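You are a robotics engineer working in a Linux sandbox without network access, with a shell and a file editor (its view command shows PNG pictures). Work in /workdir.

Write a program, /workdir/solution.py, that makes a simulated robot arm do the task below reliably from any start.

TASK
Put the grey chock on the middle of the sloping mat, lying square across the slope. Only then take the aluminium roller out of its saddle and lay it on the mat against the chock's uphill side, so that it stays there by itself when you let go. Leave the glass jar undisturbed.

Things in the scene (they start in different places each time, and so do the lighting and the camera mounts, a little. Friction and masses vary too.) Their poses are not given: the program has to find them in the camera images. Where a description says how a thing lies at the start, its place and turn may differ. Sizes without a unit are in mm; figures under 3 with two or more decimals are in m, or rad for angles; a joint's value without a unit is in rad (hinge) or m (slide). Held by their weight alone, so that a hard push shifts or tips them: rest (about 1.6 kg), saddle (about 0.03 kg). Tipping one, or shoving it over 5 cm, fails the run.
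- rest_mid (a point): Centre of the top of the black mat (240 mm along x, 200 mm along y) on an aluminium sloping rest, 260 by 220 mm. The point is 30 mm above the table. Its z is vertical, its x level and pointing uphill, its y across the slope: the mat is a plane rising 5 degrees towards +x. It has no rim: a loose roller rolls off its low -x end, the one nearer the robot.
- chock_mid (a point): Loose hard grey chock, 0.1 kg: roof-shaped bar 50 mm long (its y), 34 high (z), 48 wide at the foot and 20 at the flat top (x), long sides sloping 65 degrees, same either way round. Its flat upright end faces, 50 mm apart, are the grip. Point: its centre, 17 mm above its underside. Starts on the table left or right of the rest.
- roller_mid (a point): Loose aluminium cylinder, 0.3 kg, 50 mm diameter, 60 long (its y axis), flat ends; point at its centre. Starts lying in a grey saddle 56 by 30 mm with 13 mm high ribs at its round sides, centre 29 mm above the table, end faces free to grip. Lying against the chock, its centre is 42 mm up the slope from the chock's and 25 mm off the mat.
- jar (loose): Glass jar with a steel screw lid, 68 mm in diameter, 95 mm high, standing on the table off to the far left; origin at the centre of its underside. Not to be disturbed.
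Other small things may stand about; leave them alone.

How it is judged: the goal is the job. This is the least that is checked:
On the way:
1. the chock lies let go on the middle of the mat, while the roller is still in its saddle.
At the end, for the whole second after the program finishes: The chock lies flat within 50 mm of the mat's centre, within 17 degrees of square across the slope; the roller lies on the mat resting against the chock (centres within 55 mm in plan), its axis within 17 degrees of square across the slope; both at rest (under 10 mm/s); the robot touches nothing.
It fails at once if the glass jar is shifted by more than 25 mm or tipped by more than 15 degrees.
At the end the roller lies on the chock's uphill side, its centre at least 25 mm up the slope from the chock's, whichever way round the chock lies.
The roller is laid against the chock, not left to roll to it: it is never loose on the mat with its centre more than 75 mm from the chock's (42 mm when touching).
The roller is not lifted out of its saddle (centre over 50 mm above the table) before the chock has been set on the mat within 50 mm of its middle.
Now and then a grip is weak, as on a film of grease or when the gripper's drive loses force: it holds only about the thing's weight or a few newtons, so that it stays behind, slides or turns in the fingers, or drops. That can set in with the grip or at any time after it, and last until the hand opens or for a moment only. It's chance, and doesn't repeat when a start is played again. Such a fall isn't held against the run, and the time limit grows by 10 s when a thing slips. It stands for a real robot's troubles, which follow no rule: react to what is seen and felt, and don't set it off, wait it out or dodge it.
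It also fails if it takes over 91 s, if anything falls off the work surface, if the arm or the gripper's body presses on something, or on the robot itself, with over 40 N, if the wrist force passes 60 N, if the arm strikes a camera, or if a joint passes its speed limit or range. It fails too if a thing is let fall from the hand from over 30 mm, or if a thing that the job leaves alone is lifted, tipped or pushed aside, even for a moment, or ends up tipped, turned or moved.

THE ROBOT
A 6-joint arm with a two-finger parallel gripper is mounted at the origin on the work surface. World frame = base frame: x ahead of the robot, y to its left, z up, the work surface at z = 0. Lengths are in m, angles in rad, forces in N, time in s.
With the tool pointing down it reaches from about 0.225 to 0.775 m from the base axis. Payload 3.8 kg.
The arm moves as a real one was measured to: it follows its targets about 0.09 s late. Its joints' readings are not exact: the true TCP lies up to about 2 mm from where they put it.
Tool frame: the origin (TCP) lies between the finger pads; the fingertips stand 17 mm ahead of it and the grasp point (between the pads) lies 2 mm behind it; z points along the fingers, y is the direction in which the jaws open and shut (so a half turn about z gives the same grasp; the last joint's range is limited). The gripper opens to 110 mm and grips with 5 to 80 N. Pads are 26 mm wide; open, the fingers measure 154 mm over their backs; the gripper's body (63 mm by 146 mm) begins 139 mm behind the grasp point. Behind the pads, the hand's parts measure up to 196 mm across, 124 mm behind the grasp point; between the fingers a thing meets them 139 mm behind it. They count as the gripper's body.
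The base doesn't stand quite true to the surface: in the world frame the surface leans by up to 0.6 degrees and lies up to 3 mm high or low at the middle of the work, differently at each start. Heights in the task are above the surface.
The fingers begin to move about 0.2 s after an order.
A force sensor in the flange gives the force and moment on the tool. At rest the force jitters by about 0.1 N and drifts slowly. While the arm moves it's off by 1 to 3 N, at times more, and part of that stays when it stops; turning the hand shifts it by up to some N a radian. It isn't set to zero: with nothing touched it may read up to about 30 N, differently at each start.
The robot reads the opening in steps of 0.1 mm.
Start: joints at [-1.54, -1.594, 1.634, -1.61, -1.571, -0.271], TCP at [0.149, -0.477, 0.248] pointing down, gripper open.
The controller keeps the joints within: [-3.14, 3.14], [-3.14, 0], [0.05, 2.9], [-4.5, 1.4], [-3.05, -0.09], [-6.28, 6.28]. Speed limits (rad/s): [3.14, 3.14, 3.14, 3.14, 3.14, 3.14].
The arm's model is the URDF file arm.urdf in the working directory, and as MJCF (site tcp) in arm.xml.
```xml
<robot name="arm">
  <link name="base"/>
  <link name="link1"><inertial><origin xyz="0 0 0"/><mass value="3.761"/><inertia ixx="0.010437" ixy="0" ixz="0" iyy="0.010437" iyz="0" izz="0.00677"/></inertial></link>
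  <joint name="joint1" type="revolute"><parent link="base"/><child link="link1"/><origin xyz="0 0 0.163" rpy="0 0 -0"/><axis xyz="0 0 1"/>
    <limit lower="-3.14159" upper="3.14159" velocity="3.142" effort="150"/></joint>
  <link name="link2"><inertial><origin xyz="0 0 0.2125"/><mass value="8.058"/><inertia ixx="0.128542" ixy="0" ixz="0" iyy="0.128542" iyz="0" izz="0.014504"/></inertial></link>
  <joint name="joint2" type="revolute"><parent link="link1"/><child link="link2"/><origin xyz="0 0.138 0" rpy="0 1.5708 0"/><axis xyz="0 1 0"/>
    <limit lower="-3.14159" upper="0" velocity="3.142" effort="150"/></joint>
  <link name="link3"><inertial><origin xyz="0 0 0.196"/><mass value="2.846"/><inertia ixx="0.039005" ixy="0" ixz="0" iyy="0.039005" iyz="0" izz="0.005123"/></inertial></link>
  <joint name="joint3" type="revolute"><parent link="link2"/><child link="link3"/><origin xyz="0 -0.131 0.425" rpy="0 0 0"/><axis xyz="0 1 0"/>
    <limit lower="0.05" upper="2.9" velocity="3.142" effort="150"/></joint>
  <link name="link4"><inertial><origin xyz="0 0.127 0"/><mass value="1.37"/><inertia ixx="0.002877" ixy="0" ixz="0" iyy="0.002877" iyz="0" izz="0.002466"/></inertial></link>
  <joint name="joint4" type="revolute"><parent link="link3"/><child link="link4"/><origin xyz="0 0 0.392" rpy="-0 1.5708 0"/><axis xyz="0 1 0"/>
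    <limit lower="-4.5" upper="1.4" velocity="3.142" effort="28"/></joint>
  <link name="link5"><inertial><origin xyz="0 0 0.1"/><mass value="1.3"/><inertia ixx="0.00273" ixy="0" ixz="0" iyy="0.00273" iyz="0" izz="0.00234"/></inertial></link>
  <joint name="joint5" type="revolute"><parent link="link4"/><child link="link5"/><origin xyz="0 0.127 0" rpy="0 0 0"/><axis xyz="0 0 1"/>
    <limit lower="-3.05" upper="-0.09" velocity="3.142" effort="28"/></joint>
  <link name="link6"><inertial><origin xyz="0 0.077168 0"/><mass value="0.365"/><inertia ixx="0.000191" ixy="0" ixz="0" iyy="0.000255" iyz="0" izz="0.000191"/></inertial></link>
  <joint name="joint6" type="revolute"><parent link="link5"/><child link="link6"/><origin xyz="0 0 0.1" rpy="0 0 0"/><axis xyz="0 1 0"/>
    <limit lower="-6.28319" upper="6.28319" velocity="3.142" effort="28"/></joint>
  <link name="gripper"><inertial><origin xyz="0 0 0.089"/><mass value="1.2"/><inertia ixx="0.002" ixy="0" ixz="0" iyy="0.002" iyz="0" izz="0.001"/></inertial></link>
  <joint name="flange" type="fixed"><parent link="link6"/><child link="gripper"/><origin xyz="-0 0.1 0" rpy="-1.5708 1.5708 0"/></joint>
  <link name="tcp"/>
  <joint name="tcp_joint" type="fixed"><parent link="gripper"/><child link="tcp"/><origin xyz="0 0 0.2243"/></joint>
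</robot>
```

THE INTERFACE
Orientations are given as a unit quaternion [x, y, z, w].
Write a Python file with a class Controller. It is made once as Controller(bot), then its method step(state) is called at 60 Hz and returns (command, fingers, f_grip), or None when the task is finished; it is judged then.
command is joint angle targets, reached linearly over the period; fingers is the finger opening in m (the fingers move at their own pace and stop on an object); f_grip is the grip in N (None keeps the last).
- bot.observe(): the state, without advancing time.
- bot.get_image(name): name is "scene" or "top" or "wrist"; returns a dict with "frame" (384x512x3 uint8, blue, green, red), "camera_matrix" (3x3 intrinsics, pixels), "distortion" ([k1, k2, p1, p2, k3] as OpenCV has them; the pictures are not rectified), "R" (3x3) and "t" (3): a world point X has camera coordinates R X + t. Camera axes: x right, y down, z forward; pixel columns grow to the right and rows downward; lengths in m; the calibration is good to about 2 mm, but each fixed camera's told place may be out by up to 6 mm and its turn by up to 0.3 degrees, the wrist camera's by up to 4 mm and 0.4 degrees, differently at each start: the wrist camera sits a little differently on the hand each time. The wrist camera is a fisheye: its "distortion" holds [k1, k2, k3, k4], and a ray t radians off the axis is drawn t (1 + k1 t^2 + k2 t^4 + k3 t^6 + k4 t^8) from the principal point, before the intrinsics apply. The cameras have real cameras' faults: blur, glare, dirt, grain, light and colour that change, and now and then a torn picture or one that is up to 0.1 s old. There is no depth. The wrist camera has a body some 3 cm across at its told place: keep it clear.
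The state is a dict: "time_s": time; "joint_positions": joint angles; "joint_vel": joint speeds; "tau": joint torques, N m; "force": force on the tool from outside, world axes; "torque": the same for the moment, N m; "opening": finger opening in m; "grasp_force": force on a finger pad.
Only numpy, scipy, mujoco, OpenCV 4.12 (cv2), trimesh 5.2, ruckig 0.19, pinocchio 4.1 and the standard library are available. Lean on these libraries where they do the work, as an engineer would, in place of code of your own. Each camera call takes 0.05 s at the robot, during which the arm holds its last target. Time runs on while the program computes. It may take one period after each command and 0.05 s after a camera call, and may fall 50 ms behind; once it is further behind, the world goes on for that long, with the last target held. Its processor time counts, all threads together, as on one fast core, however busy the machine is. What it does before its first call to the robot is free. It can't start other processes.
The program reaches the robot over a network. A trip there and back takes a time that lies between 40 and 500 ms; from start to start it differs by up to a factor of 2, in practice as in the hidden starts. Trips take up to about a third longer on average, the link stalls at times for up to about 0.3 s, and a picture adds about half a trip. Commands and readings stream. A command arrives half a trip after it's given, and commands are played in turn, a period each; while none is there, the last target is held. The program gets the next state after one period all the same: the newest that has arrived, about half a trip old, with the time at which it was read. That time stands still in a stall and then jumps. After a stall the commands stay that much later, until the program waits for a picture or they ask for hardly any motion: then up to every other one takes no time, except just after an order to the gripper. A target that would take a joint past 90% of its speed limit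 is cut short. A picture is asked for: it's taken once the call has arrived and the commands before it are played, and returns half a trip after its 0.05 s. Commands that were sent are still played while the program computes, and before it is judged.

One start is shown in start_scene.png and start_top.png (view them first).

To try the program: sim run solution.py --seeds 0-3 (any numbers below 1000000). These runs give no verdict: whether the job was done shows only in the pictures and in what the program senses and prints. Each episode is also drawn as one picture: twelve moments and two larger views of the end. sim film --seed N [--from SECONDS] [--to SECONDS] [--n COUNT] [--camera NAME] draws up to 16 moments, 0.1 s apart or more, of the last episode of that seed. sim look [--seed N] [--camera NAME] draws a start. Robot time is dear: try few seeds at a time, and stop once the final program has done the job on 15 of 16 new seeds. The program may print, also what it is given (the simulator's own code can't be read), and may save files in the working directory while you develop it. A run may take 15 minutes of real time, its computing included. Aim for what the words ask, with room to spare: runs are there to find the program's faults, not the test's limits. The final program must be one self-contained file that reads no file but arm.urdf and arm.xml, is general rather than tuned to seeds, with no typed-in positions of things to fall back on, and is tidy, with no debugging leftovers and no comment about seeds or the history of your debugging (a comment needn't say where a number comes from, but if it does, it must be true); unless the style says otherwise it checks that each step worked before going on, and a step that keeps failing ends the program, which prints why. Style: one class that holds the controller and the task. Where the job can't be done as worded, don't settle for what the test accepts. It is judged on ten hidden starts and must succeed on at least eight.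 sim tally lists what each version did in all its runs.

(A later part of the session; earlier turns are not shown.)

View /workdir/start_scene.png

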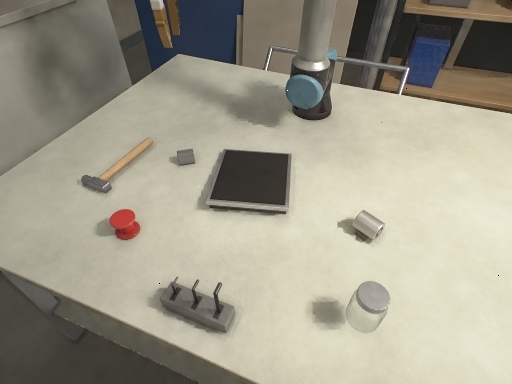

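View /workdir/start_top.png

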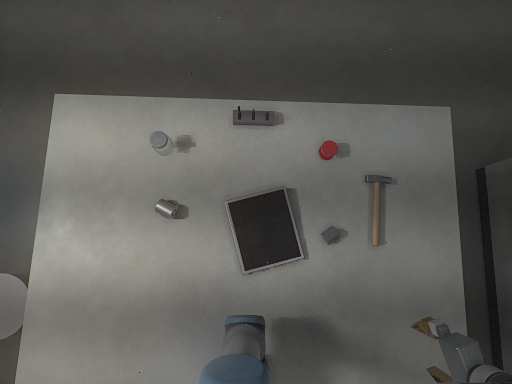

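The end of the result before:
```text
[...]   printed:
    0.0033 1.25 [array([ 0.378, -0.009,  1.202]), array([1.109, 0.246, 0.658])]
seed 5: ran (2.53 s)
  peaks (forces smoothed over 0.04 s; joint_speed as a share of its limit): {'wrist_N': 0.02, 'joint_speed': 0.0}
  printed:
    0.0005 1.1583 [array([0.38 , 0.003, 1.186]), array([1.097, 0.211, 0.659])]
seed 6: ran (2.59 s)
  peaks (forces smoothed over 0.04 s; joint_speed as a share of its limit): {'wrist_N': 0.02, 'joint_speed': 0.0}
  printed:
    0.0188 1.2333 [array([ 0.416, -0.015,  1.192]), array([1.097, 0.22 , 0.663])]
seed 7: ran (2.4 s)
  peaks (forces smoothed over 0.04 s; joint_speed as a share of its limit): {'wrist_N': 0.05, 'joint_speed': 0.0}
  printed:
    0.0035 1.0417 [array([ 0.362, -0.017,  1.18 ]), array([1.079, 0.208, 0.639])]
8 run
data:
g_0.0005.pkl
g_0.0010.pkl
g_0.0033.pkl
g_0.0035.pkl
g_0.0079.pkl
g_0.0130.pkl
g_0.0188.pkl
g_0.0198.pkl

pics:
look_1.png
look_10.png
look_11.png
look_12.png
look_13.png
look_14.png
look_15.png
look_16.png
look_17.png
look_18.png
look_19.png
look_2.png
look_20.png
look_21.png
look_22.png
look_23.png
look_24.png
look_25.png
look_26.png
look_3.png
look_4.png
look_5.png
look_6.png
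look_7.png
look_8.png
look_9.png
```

```bash
cd /workdir; i=0; for t in 0.0079 0.0130 0.0198 0.0010 0.0033 0.0005 0.0188 0.0035; do mv data/g_$t.pkl data/g$i.pkl; i=$((i+1)); done
cat > dev/v1.py <<'E'
import pickle,cv2,numpy as np
def proj(d,P):
    return cv2.projectPoints(P.reshape(-1,3),cv2.Rodrigues(d['R'])[0],d['t'],d['camera_matrix'],d['distortion'])[0].reshape(P.shape[:-1]+(2,))
xs=np.arange(0.85,0.2,-0.002); ys=np.arange(0.5,-0.5,-0.002)
X,Y=np.meshgrid(xs,ys,indexing='ij');P=np.stack([X,Y,X*0+0.02],-1)
rows=[]
for s in range(8):
    D=pickle.load(open(f'data/g{s}.pkl','rb'))
    rows.append(np.hstack([cv2.remap(d['frame'],proj(d,P).astype(np.float32),None,cv2.INTER_CUBIC) for d in D[:2]]))
cv2.imwrite('data/o.png',np.hstack([np.vstack(rows[:4]),np.vstack(rows[4:])]))
E
python dev/v1.py
```

View /workdir/data/o.png

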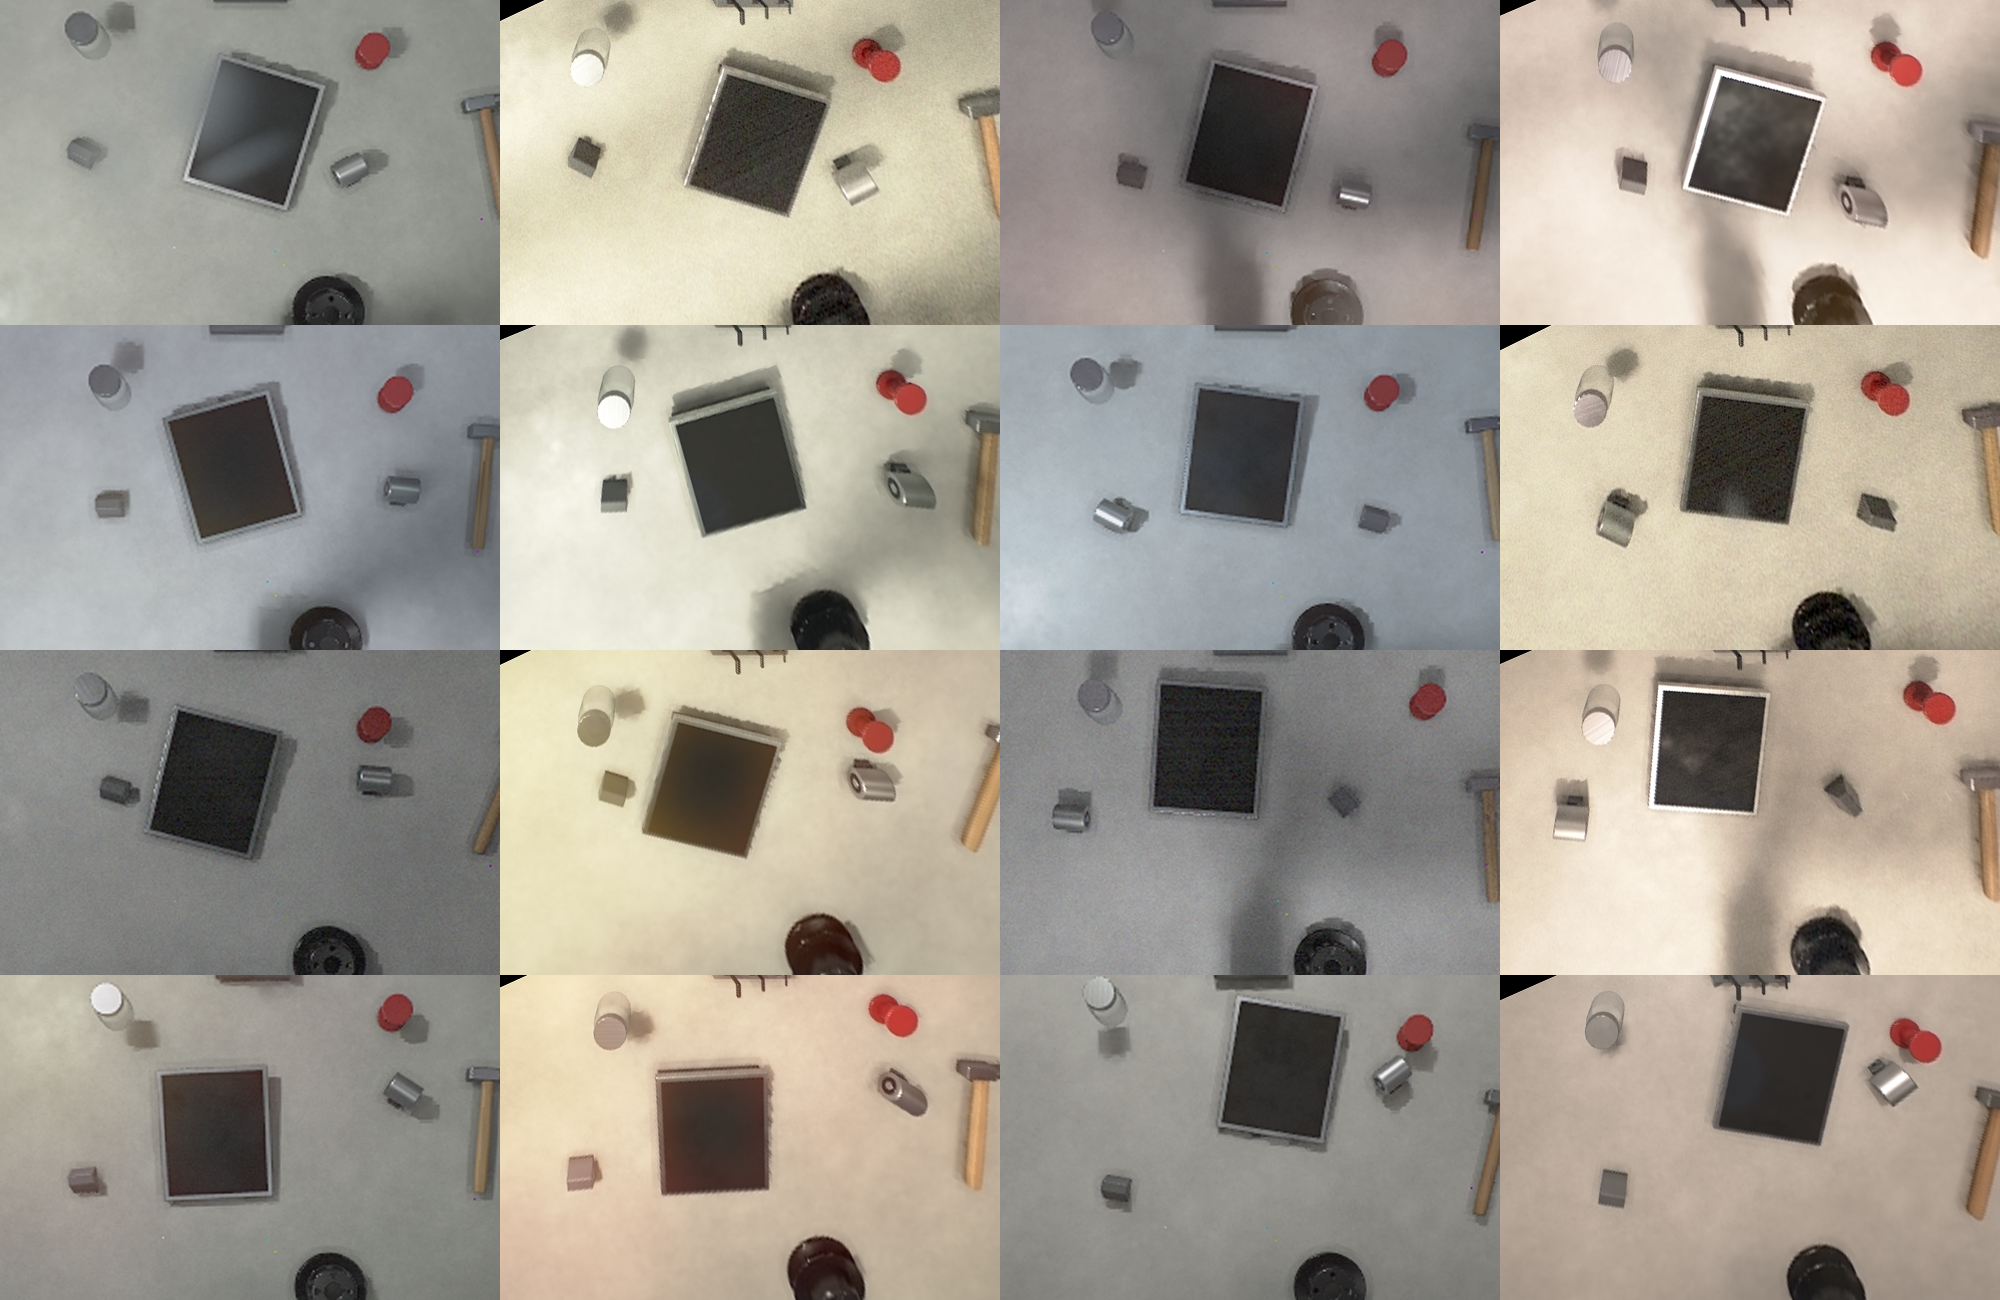

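```bash
cd /workdir; cat > dev/vis.py <<'E'
import pickle,cv2,numpy as np,time
from types import SimpleNamespace as NS
from scipy import ndimage
from scipy.spatial.transform import Rotation as Rot
cv2.setNumThreads(1)
def prism(profile,length,smooth,spacing):
    prof=np.array(profile,float); nxt=np.roll(prof,-1,0); d=nxt-prof
    v=np.insert(prof,1,0,1); e=np.insert(d,1,0,1); y=np.array([0,1.,0])
    n=np.cross(e,y); n/=np.linalg.norm(n,axis=1)[:,None]
    n*=np.sign((n*(v+e/2)).sum(1))[:,None]
    rows=[]
    def add(a,b,n1,n2,sil):
        L=np.linalg.norm(b-a); k=max(1,round(L/spacing))
        for s in (np.arange(k)+.5)/k: rows.append(np.r_[a+s*(b-a),(b-a)/L,n1,n2,sil])
    for i in range(len(v)):
        add(v[i]-y*length/2,v[i]+y*length/2,n[i-1],n[i],smooth)
        for s in(-1,1): add(v[i]+s*y*length/2,v[i]+e[i]+s*y*length/2,n[i],s*y,0)
    r=np.array(rows)
    return NS(p=r[:,:3],t=r[:,3:6],n1=r[:,6:9],n2=r[:,9:12],sil=r[:,12]>0)
CH=prism([(-.024,-.017),(.024,-.017),(.01,.017),(-.01,.017)],.05,0,.006)
a=np.arange(24)*np.pi/12
RO=prism(.0251*np.c_[np.cos(a),np.sin(a)],.06,1,.006)
MAT=prism([(-.12,-.002),(.12,-.002),(.12,0),(-.12,0)],.2,0,.012)
k=MAT.p[:,2]>-1e-6
MAT=NS(**{n:v[k] for n,v in vars(MAT).items()})
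def view(d):
    g=cv2.cvtColor(d['frame'],cv2.COLOR_BGR2GRAY).astype(np.float32)
    g=np.log(cv2.GaussianBlur(g,(0,0),0.7)+30)
    gx=cv2.Scharr(g,-1,1,0)/32; gy=cv2.Scharr(g,-1,0,1)/32
    m2=gx*gx+gy*gy
    eps=max(0.025,3*np.sqrt(np.median(m2)))
    F=np.dstack([gx*gx-gy*gy,2*gx*gy])/(m2+eps**2)[...,None]
    return NS(name=d['name'],frame=d['frame'],g=g,G=np.dstack([gx,gy]),F=F.astype(np.float32),K=d['camera_matrix'],D=d['distortion'],R=d['R'],c=-d['R'].T@d['t'],eps=eps)
def proj(v,P):
    X=(P-v.c)@v.R.T
    if v.name=='wrist':
        r=np.hypot(X[...,0],X[...,1])+1e-9; t=np.arctan2(r,X[...,2])
        s=t*np.polyval([*v.D[::-1],1],t*t)/r
        uv=X[...,:2]*s[...,None]
    else:
        uv=X[...,:2]/X[...,2:]; r2=(uv**2).sum(-1,keepdims=True)
        uv=uv*(1+v.D[0]*r2+v.D[1]*r2**2)
    return uv*np.diag(v.K)[:2]+v.K[:2,2]
def outline(v,m,p,R):
    P=m.p@R.T+p; to=(v.c-P)@R
    f1=(to*m.n1).sum(1)>0; f2=(to*m.n2).sum(1)>0
    k=np.where(m.sil,f1^f2,f1|f2)
    uv=proj(v,P[k]); t=proj(v,P[k]+1e-3*m.t[k]@R.T)-uv
    L=np.linalg.norm(t,axis=1); t/=L[:,None]
    return k,uv,np.c_[t[:,1],-t[:,0]],L*np.where((f1^f2)[k],1,.4)
def samp(im,uv): return cv2.remap(im,uv.astype(np.float32),None,cv2.INTER_LINEAR)
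def Rz(a): return Rot.from_euler('z',a).as_matrix()
def search(vs,m,p,R0,yaws,rad,step,slack):
    o=np.arange(-rad,rad+1e-9,step); off=np.stack(np.meshgrid(o,o,indexing='ij'),-1).reshape(-1,2)
    S=np.zeros((len(vs),len(yaws),len(o),len(o)))
    for i,v in enumerate(vs):
        J=(proj(v,p+1e-3*np.eye(3)[:2])-proj(v,p))/1e-3
        sh=(off@J).astype(np.float32)
        for j,a in enumerate(yaws):
            k,uv,n,w=outline(v,m,p,Rz(a)@R0)
            W=(np.c_[n[:,0]**2-n[:,1]**2,2*n[:,0]*n[:,1]]*(w/w.sum())[:,None]).astype(np.float32)
            f=samp(v.F,sh[:,None]+uv[None].astype(np.float32))
            S[i,j]=(f.reshape(len(off),-1)@W.ravel()).reshape(len(o),len(o))
    kk=2*int(round(slack/step))+1
    T=S[0]+ndimage.maximum_filter(S[1:],(1,1,kk,kk)).sum(0)
    j,ix,iy=np.unravel_index(T.argmax(),T.shape)
    return T.max()/len(vs),p+[o[ix],o[iy],0],Rz(yaws[j])@R0,yaws[j],S[0,j,ix,iy]
def draw(v,m,p,R,size=24,z=6):
    c=proj(v,p).round().astype(int)
    im=cv2.getRectSubPix(v.frame,(2*size,2*size),(float(c[0])-.5,float(c[1])-.5)); im=cv2.resize(im,None,fx=z,fy=z,interpolation=cv2.INTER_CUBIC)
    k,uv,n,w=outline(v,m,p,R)
    for u in (uv-c+size+.5)*z: cv2.circle(im,(int(u[0]),int(u[1])),1,(0,255,0),-1)
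    return im
if __name__=='__main__':
  rows=[]
  for s in range(8):
    D=pickle.load(open(f'data/g{s}.pkl','rb')); t0=time.process_time()
    vs=[view(d) for d in D[:2]]
    st=.004
    X,Y=np.meshgrid(np.arange(0.1,0.9,st),np.arange(-.8,.8,st),indexing='ij');P=np.stack([X,Y,X*0+0.022],-1)
    ok=(np.hypot(X,Y)>.225)&(np.hypot(X,Y)<.775)&(X>.2)
    dark=sum(cv2.blur(samp(v.g,proj(v,P)),(40,40))-cv2.blur(samp(v.g,proj(v,P)),(90,90)) for v in vs)
    i=np.unravel_index(np.where(ok&(abs(Y)<X),dark,9).argmin(),X.shape)
    p=P[i].copy();p[2]=.03
    sc,pm,Rm,ya,_=search(vs,MAT,p,Rot.from_euler('y',-5,degrees=True).as_matrix(),np.radians(np.arange(-60,60,2)),.04,.004,.012)
    print(s,'mat',p.round(3),round(sc,2),pm.round(3),np.degrees(ya).round(),[v.eps for v in vs],time.process_time()-t0)
    loc=abs((P-pm)@Rm); ok&=~((loc[...,0]<.15)&(loc[...,1]<.13))
    E=np.minimum(*[cv2.GaussianBlur(samp(np.linalg.norm(v.F,axis=2),proj(v,P)),(0,0),4.5) for v in vs])
    pk=(E==ndimage.maximum_filter(E,9))&ok
    order=np.argsort(-E[pk])[:12]
    res=[]
    for p,e in zip(P[pk][order],E[pk][order]):
        r=[search(vs,m,np.r_[p[:2],z],np.eye(3),np.radians(np.arange(-90,90,10)),.024,.003,.009) for m,z in((CH,.017),(RO,.029))]
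        res.append(r)
        if max(r[0][0],r[1][0])>.3:print('   ',p[:2].round(3),round(e,2),[(round(q[0],2),round(float(q[4]),2),q[1][:2].round(3).tolist(),round(np.degrees(q[3]))) for q in r])
    print(time.process_time()-t0)
    c=max(res,key=lambda r:r[0][0])[0]; r=max(res,key=lambda r:r[1][0])[1]
    rows.append(np.hstack([draw(v,m,q[1],q[2],z=5) for m,q in((CH,c),(RO,r)) for v in vs]))
  cv2.imwrite('data/o.png',np.hstack([np.vstack(rows[:4]),np.vstack(rows[4:])]))
E
OMP_NUM_THREADS=1 python dev/vis.py
```

View /workdir/data/o.png

```text
0 mat [ 0.22  -0.156  0.03 ] 0.51 [ 0.184 -0.184  0.03 ] 24.0 [0.025, np.float32(0.025566487)] 0.12948145099999997
    [ 0.524 -0.188] 0.68 [(np.float64(0.41), 0.39, [0.5, -0.194], 20), (np.float64(0.58), 0.62, [0.509, -0.197], 30)]
    [ 0.492 -0.208] 0.67 [(np.float64(0.41), 0.4, [0.504, -0.205], 30), (np.float64(0.55), 0.61, [0.507, -0.196], 30)]
    [ 0.628 -0.136] 0.66 [(np.float64(0.24), 0.12, [0.628, -0.112], 70), (np.float64(0.3), 0.26, [0.643, -0.112], 70)]
    [0.504 0.112] 0.65 [(np.float64(0.26), 0.39, [0.516, 0.094], 70), (np.float64(0.41), 0.44, [0.519, 0.088], 70)]
0.709280681
1 mat [ 0.232 -0.144  0.03 ] 0.43 [ 0.216 -0.176  0.03 ] 28.0 [0.025, 0.025] 0.10603917099999993
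    [ 0.528 -0.296] 0.74 [(np.float64(0.39), 0.41, [0.513, -0.308], 0), (np.float64(0.64), 0.56, [0.522, -0.302], -10)]
    [0.496 0.268] 0.53 [(np.float64(0.75), 0.66, [0.493, 0.28], 0), (np.float64(0.45), 0.26, [0.511, 0.274], 0)]
    [0.436 0.092] 0.49 [(np.float64(0.32), 0.28, [0.457, 0.077], 10), (np.float64(0.26), 0.43, [0.46, 0.08], -80)]
    [0.712 0.26 ] 0.46 [(np.float64(0.21), 0.15, [0.736, 0.281], 0), (np.float64(0.32), 0.42, [0.736, 0.278], -10)]
0.678152511
Traceback (most recent call last):
  File "/workdir/dev/vis.py", line 85, in <module>
    sc,pm,Rm,ya,_=search(vs,MAT,p,Rot.from_euler('y',-5,degrees=True).as_matrix(),np.radians(np.arange(-60,60,2)),.04,.004,.012)
                  ~~~~~~^^^^^^^^^^^^^^^^^^^^^^^^^^^^^^^^^^^^^^^^^^^^^^^^^^^^^^^^^^^^^^^^^^^^^^^^^^^^^^^^^^^^^^^^^^^^^^^^^^^^^^^^
  File "/workdir/dev/vis.py", line 62, in search
    f=samp(v.F,sh[:,None]+uv[None].astype(np.float32))
  File "/workdir/dev/vis.py", line 51, in samp
    def samp(im,uv): return cv2.remap(im,uv.astype(np.float32),None,cv2.INTER_LINEAR)
                            ~~~~~~~~~^^^^^^^^^^^^^^^^^^^^^^^^^^^^^^^^^^^^^^^^^^^^^^^^
cv2.error: OpenCV(4.12.0) /io/opencv/modules/imgproc/src/imgwarp.cpp:1703: error: (-215:Assertion failed) !_map1.empty() in function 'remap'
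```

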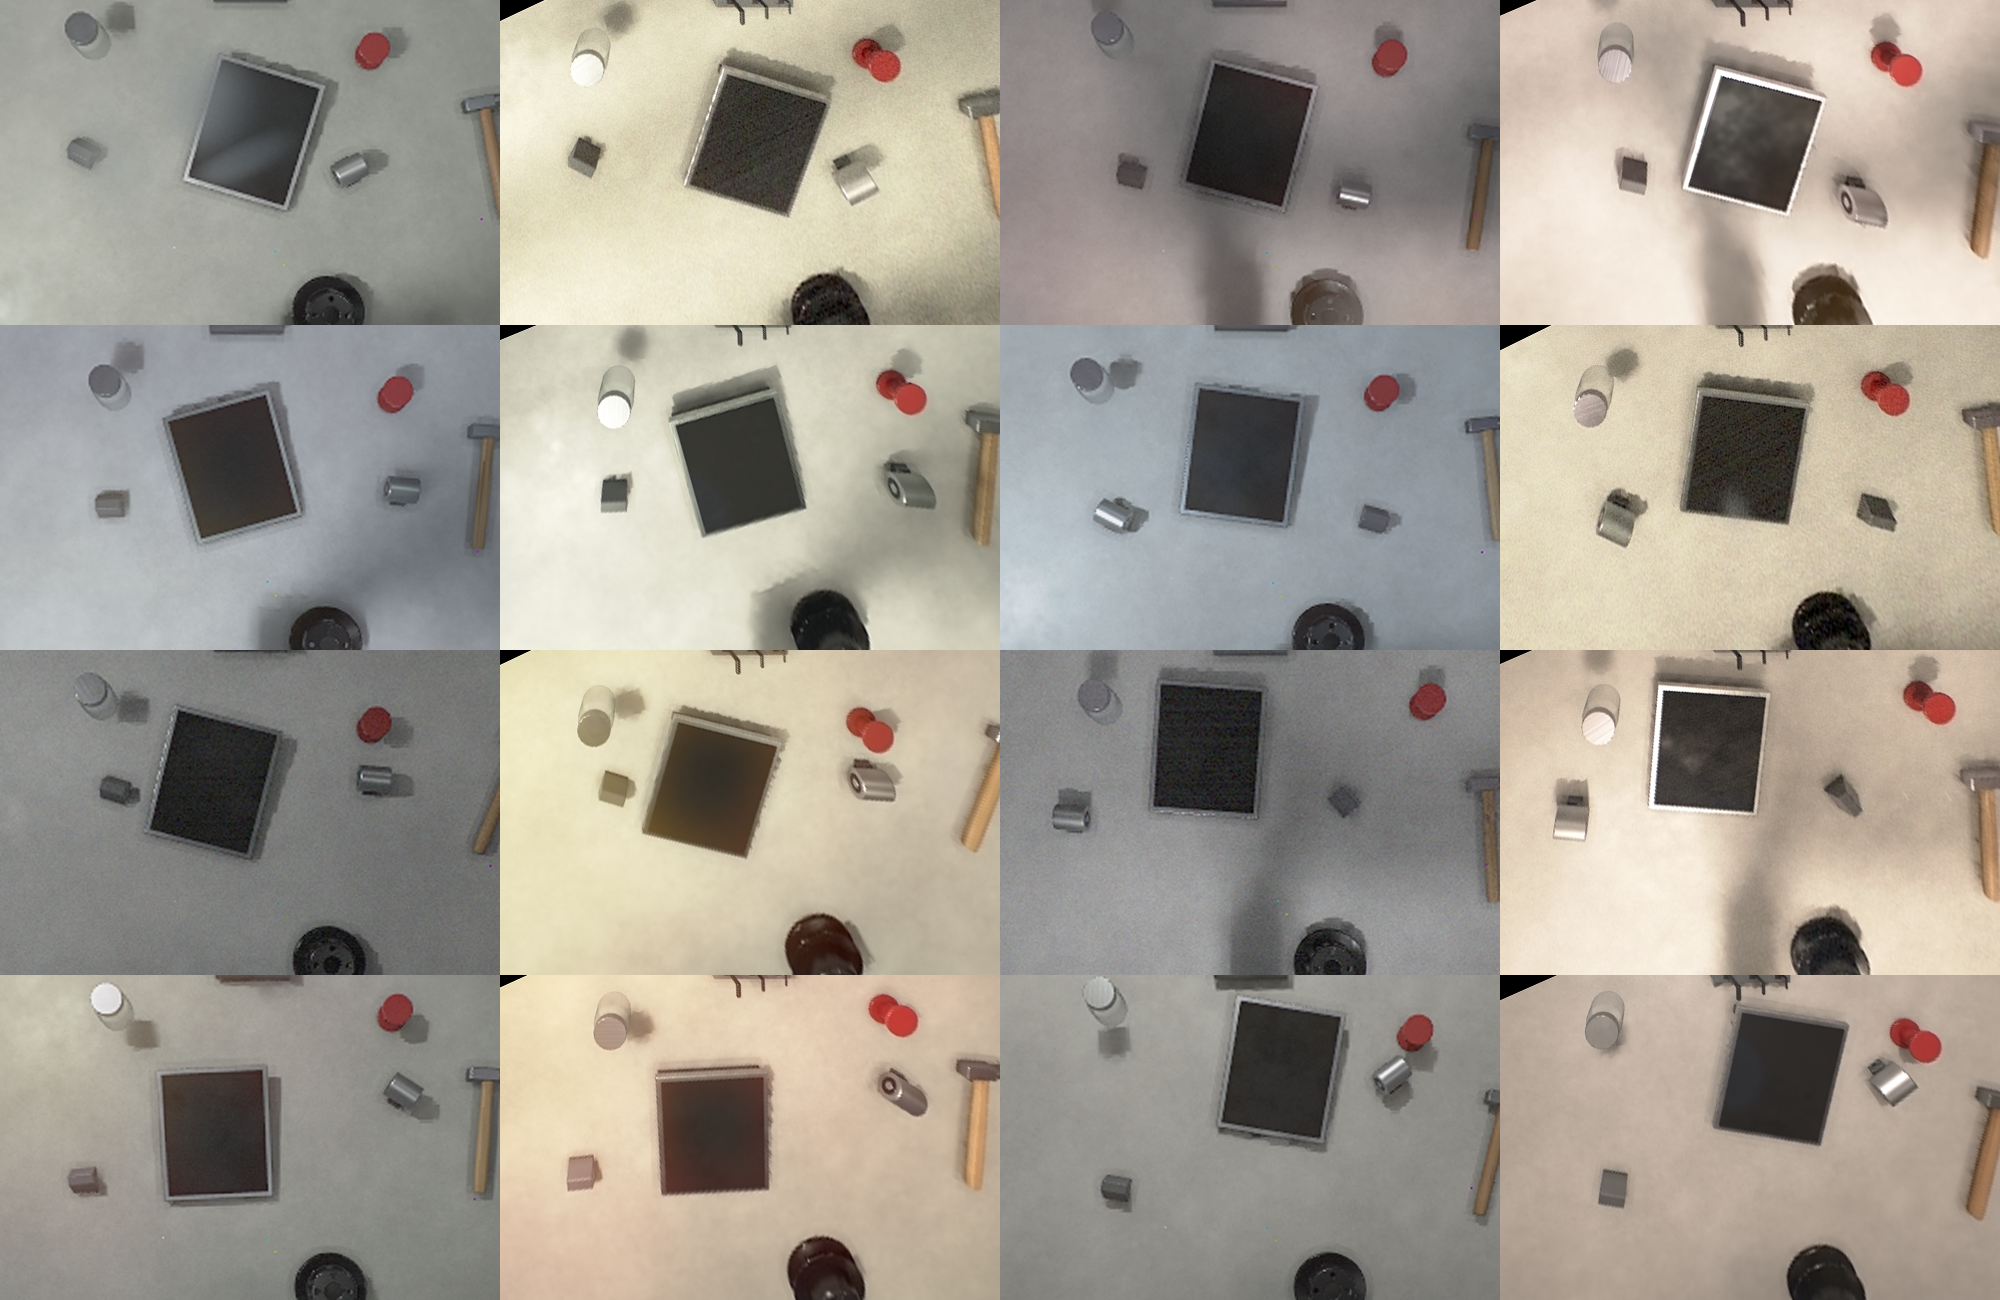

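```bash
cd /workdir; python - <<'E'
s=open('dev/vis.py').read()
s=s.replace("n*=np.sign((n*(v+e/2)).sum(1))[:,None]","n*=np.sign((n*(v+e/2-v.mean(0))).sum(1))[:,None]")
s=s.replace("dark=sum(cv2.blur(samp(v.g,proj(v,P)),(40,40))-cv2.blur(samp(v.g,proj(v,P)),(90,90)) for v in vs)","dark=sum(cv2.blur(samp(v.g,proj(v,P)),(50,50)) for v in vs)")
s=s.replace("cv2.INTER_LINEAR)","cv2.INTER_LINEAR,borderMode=cv2.BORDER_REPLICATE)")
s=s.replace("ok&(abs(Y)<X)","ok&(abs(Y)<X*.6)&(X>.3)").replace("(round(q[0],2)","(round(float(q[0]),2)").replace(">.3:print",">.4:print")
open('dev/vis.py','w').write(s)
E
OMP_NUM_THREADS=1 python dev/vis.py
```

View /workdir/data/o.png

```text
0 mat [ 0.1  -0.8   0.03] 0.1 [ 0.132 -0.76   0.03 ] -58.0 [0.025, np.float32(0.025566487)] 0.161279342
    [ 0.524 -0.188] 0.68 [(0.41, 0.39, [0.5, -0.194], 20), (0.58, 0.62, [0.509, -0.197], 30)]
    [ 0.492 -0.208] 0.67 [(0.41, 0.4, [0.504, -0.205], 30), (0.55, 0.61, [0.507, -0.196], 30)]
    [0.504 0.112] 0.65 [(0.26, 0.39, [0.516, 0.094], 70), (0.41, 0.44, [0.519, 0.088], 70)]
0.731523895
1 mat [0.576 0.028 0.03 ] 0.97 [0.564 0.036 0.03 ] 16.0 [0.025, 0.025] 0.148206705
    [ 0.528 -0.296] 0.74 [(0.39, 0.41, [0.513, -0.308], 0), (0.64, 0.56, [0.522, -0.302], -10)]
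    [0.496 0.268] 0.53 [(0.75, 0.66, [0.493, 0.28], 0), (0.45, 0.26, [0.511, 0.274], 0)]
    [ 0.704 -0.268] 0.46 [(0.37, 0.39, [0.719, -0.292], 40), (0.53, 0.43, [0.713, -0.292], -50)]
0.726386792
2 mat [0.58  0.076 0.03 ] 0.97 [0.584 0.076 0.03 ] -14.0 [0.025, 0.025] 0.1482825390000002
    [ 0.58  -0.232] 0.73 [(0.39, 0.38, [0.586, -0.25], 10), (0.64, 0.56, [0.58, -0.244], 0)]
    [ 0.7  -0.22] 0.54 [(0.32, 0.25, [0.703, -0.244], 60), (0.54, 0.42, [0.691, -0.238], -50)]
    [ 0.716 -0.268] 0.46 [(0.29, 0.29, [0.695, -0.265], -90), (0.45, 0.57, [0.695, -0.244], 60)]
0.732007925
3 mat [0.528 0.072 0.03 ] 0.94 [0.532 0.072 0.03 ] 2.0 [0.025, 0.025] 0.1383047860000004
    [ 0.62 -0.3 ] 0.74 [(0.45, 0.47, [0.62, -0.297], -40), (0.7, 0.6, [0.62, -0.303], -30)]
    [0.444 0.32 ] 0.5 [(0.67, 0.66, [0.441, 0.335], 10), (0.46, 0.32, [0.456, 0.326], 0)]
0.714993293
4 mat [0.564 0.008 0.03 ] 0.95 [0.576 0.004 0.03 ] -14.0 [0.025, 0.025] 0.1390905720000002
    [ 0.456 -0.196] 0.78 [(0.32, 0.36, [0.453, -0.208], 0), (0.54, 0.34, [0.459, -0.208], -10)]
    [0.528 0.244] 0.53 [(0.54, 0.59, [0.504, 0.238], -10), (0.61, 0.58, [0.504, 0.235], -20)]
    [ 0.72  -0.252] 0.51 [(0.33, 0.29, [0.726, -0.276], 10), (0.49, 0.4, [0.723, -0.27], -40)]
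0.7097582900000003
5 mat [0.596 0.012 0.03 ] 0.94 [0.588 0.016 0.03 ] -8.0 [0.025, np.float32(0.028355807)] 0.13648565499999954
    [0.488 0.26 ] 0.71 [(0.43, 0.44, [0.482, 0.272], -30), (0.59, 0.48, [0.467, 0.275], -30)]
    [ 0.464 -0.272] 0.53 [(0.73, 0.66, [0.464, -0.248], -10), (0.39, 0.67, [0.458, -0.248], -20)]
    [ 0.476 -0.236] 0.53 [(0.73, 0.67, [0.464, -0.248], -20), (0.4, 0.47, [0.467, -0.245], 80)]
    [ 0.708 -0.24 ] 0.52 [(0.36, 0.37, [0.723, -0.264], 40), (0.53, 0.42, [0.717, -0.264], -50)]
0.7206920969999997
6 mat [0.664 0.084 0.03 ] 0.96 [0.652 0.084 0.03 ] -4.0 [np.float32(0.025194015), 0.025] 0.1338380189999997
    [0.54  0.348] 0.68 [(0.47, 0.52, [0.522, 0.363], 0), (0.6, 0.59, [0.519, 0.354], 0)]
    [0.5   0.356] 0.67 [(0.44, 0.5, [0.521, 0.362], 0), (0.64, 0.6, [0.518, 0.353], 0)]
    [ 0.54  -0.204] 0.53 [(0.7, 0.59, [0.552, -0.192], -50), (0.52, 0.5, [0.555, -0.183], -50)]
0.7053813729999998
7 mat [ 0.652 -0.06   0.03 ] 0.96 [ 0.66 -0.06  0.03] -10.0 [0.025, 0.025] 0.1343534670000004
    [ 0.636 -0.276] 0.81 [(0.48, 0.5, [0.657, -0.285], 40), (0.57, 0.58, [0.651, -0.279], 40)]
    [ 0.704 -0.3  ] 0.63 [(0.29, 0.25, [0.725, -0.324], -70), (0.51, 0.4, [0.722, -0.321], -30)]
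    [0.4   0.276] 0.47 [(0.79, 0.73, [0.424, 0.27], -10), (0.48, 0.56, [0.418, 0.267], 80)]
    [0.452 0.268] 0.45 [(0.56, 0.66, [0.428, 0.271], -10), (0.57, 0.49, [0.428, 0.271], -10)]
0.7066030760000004
```

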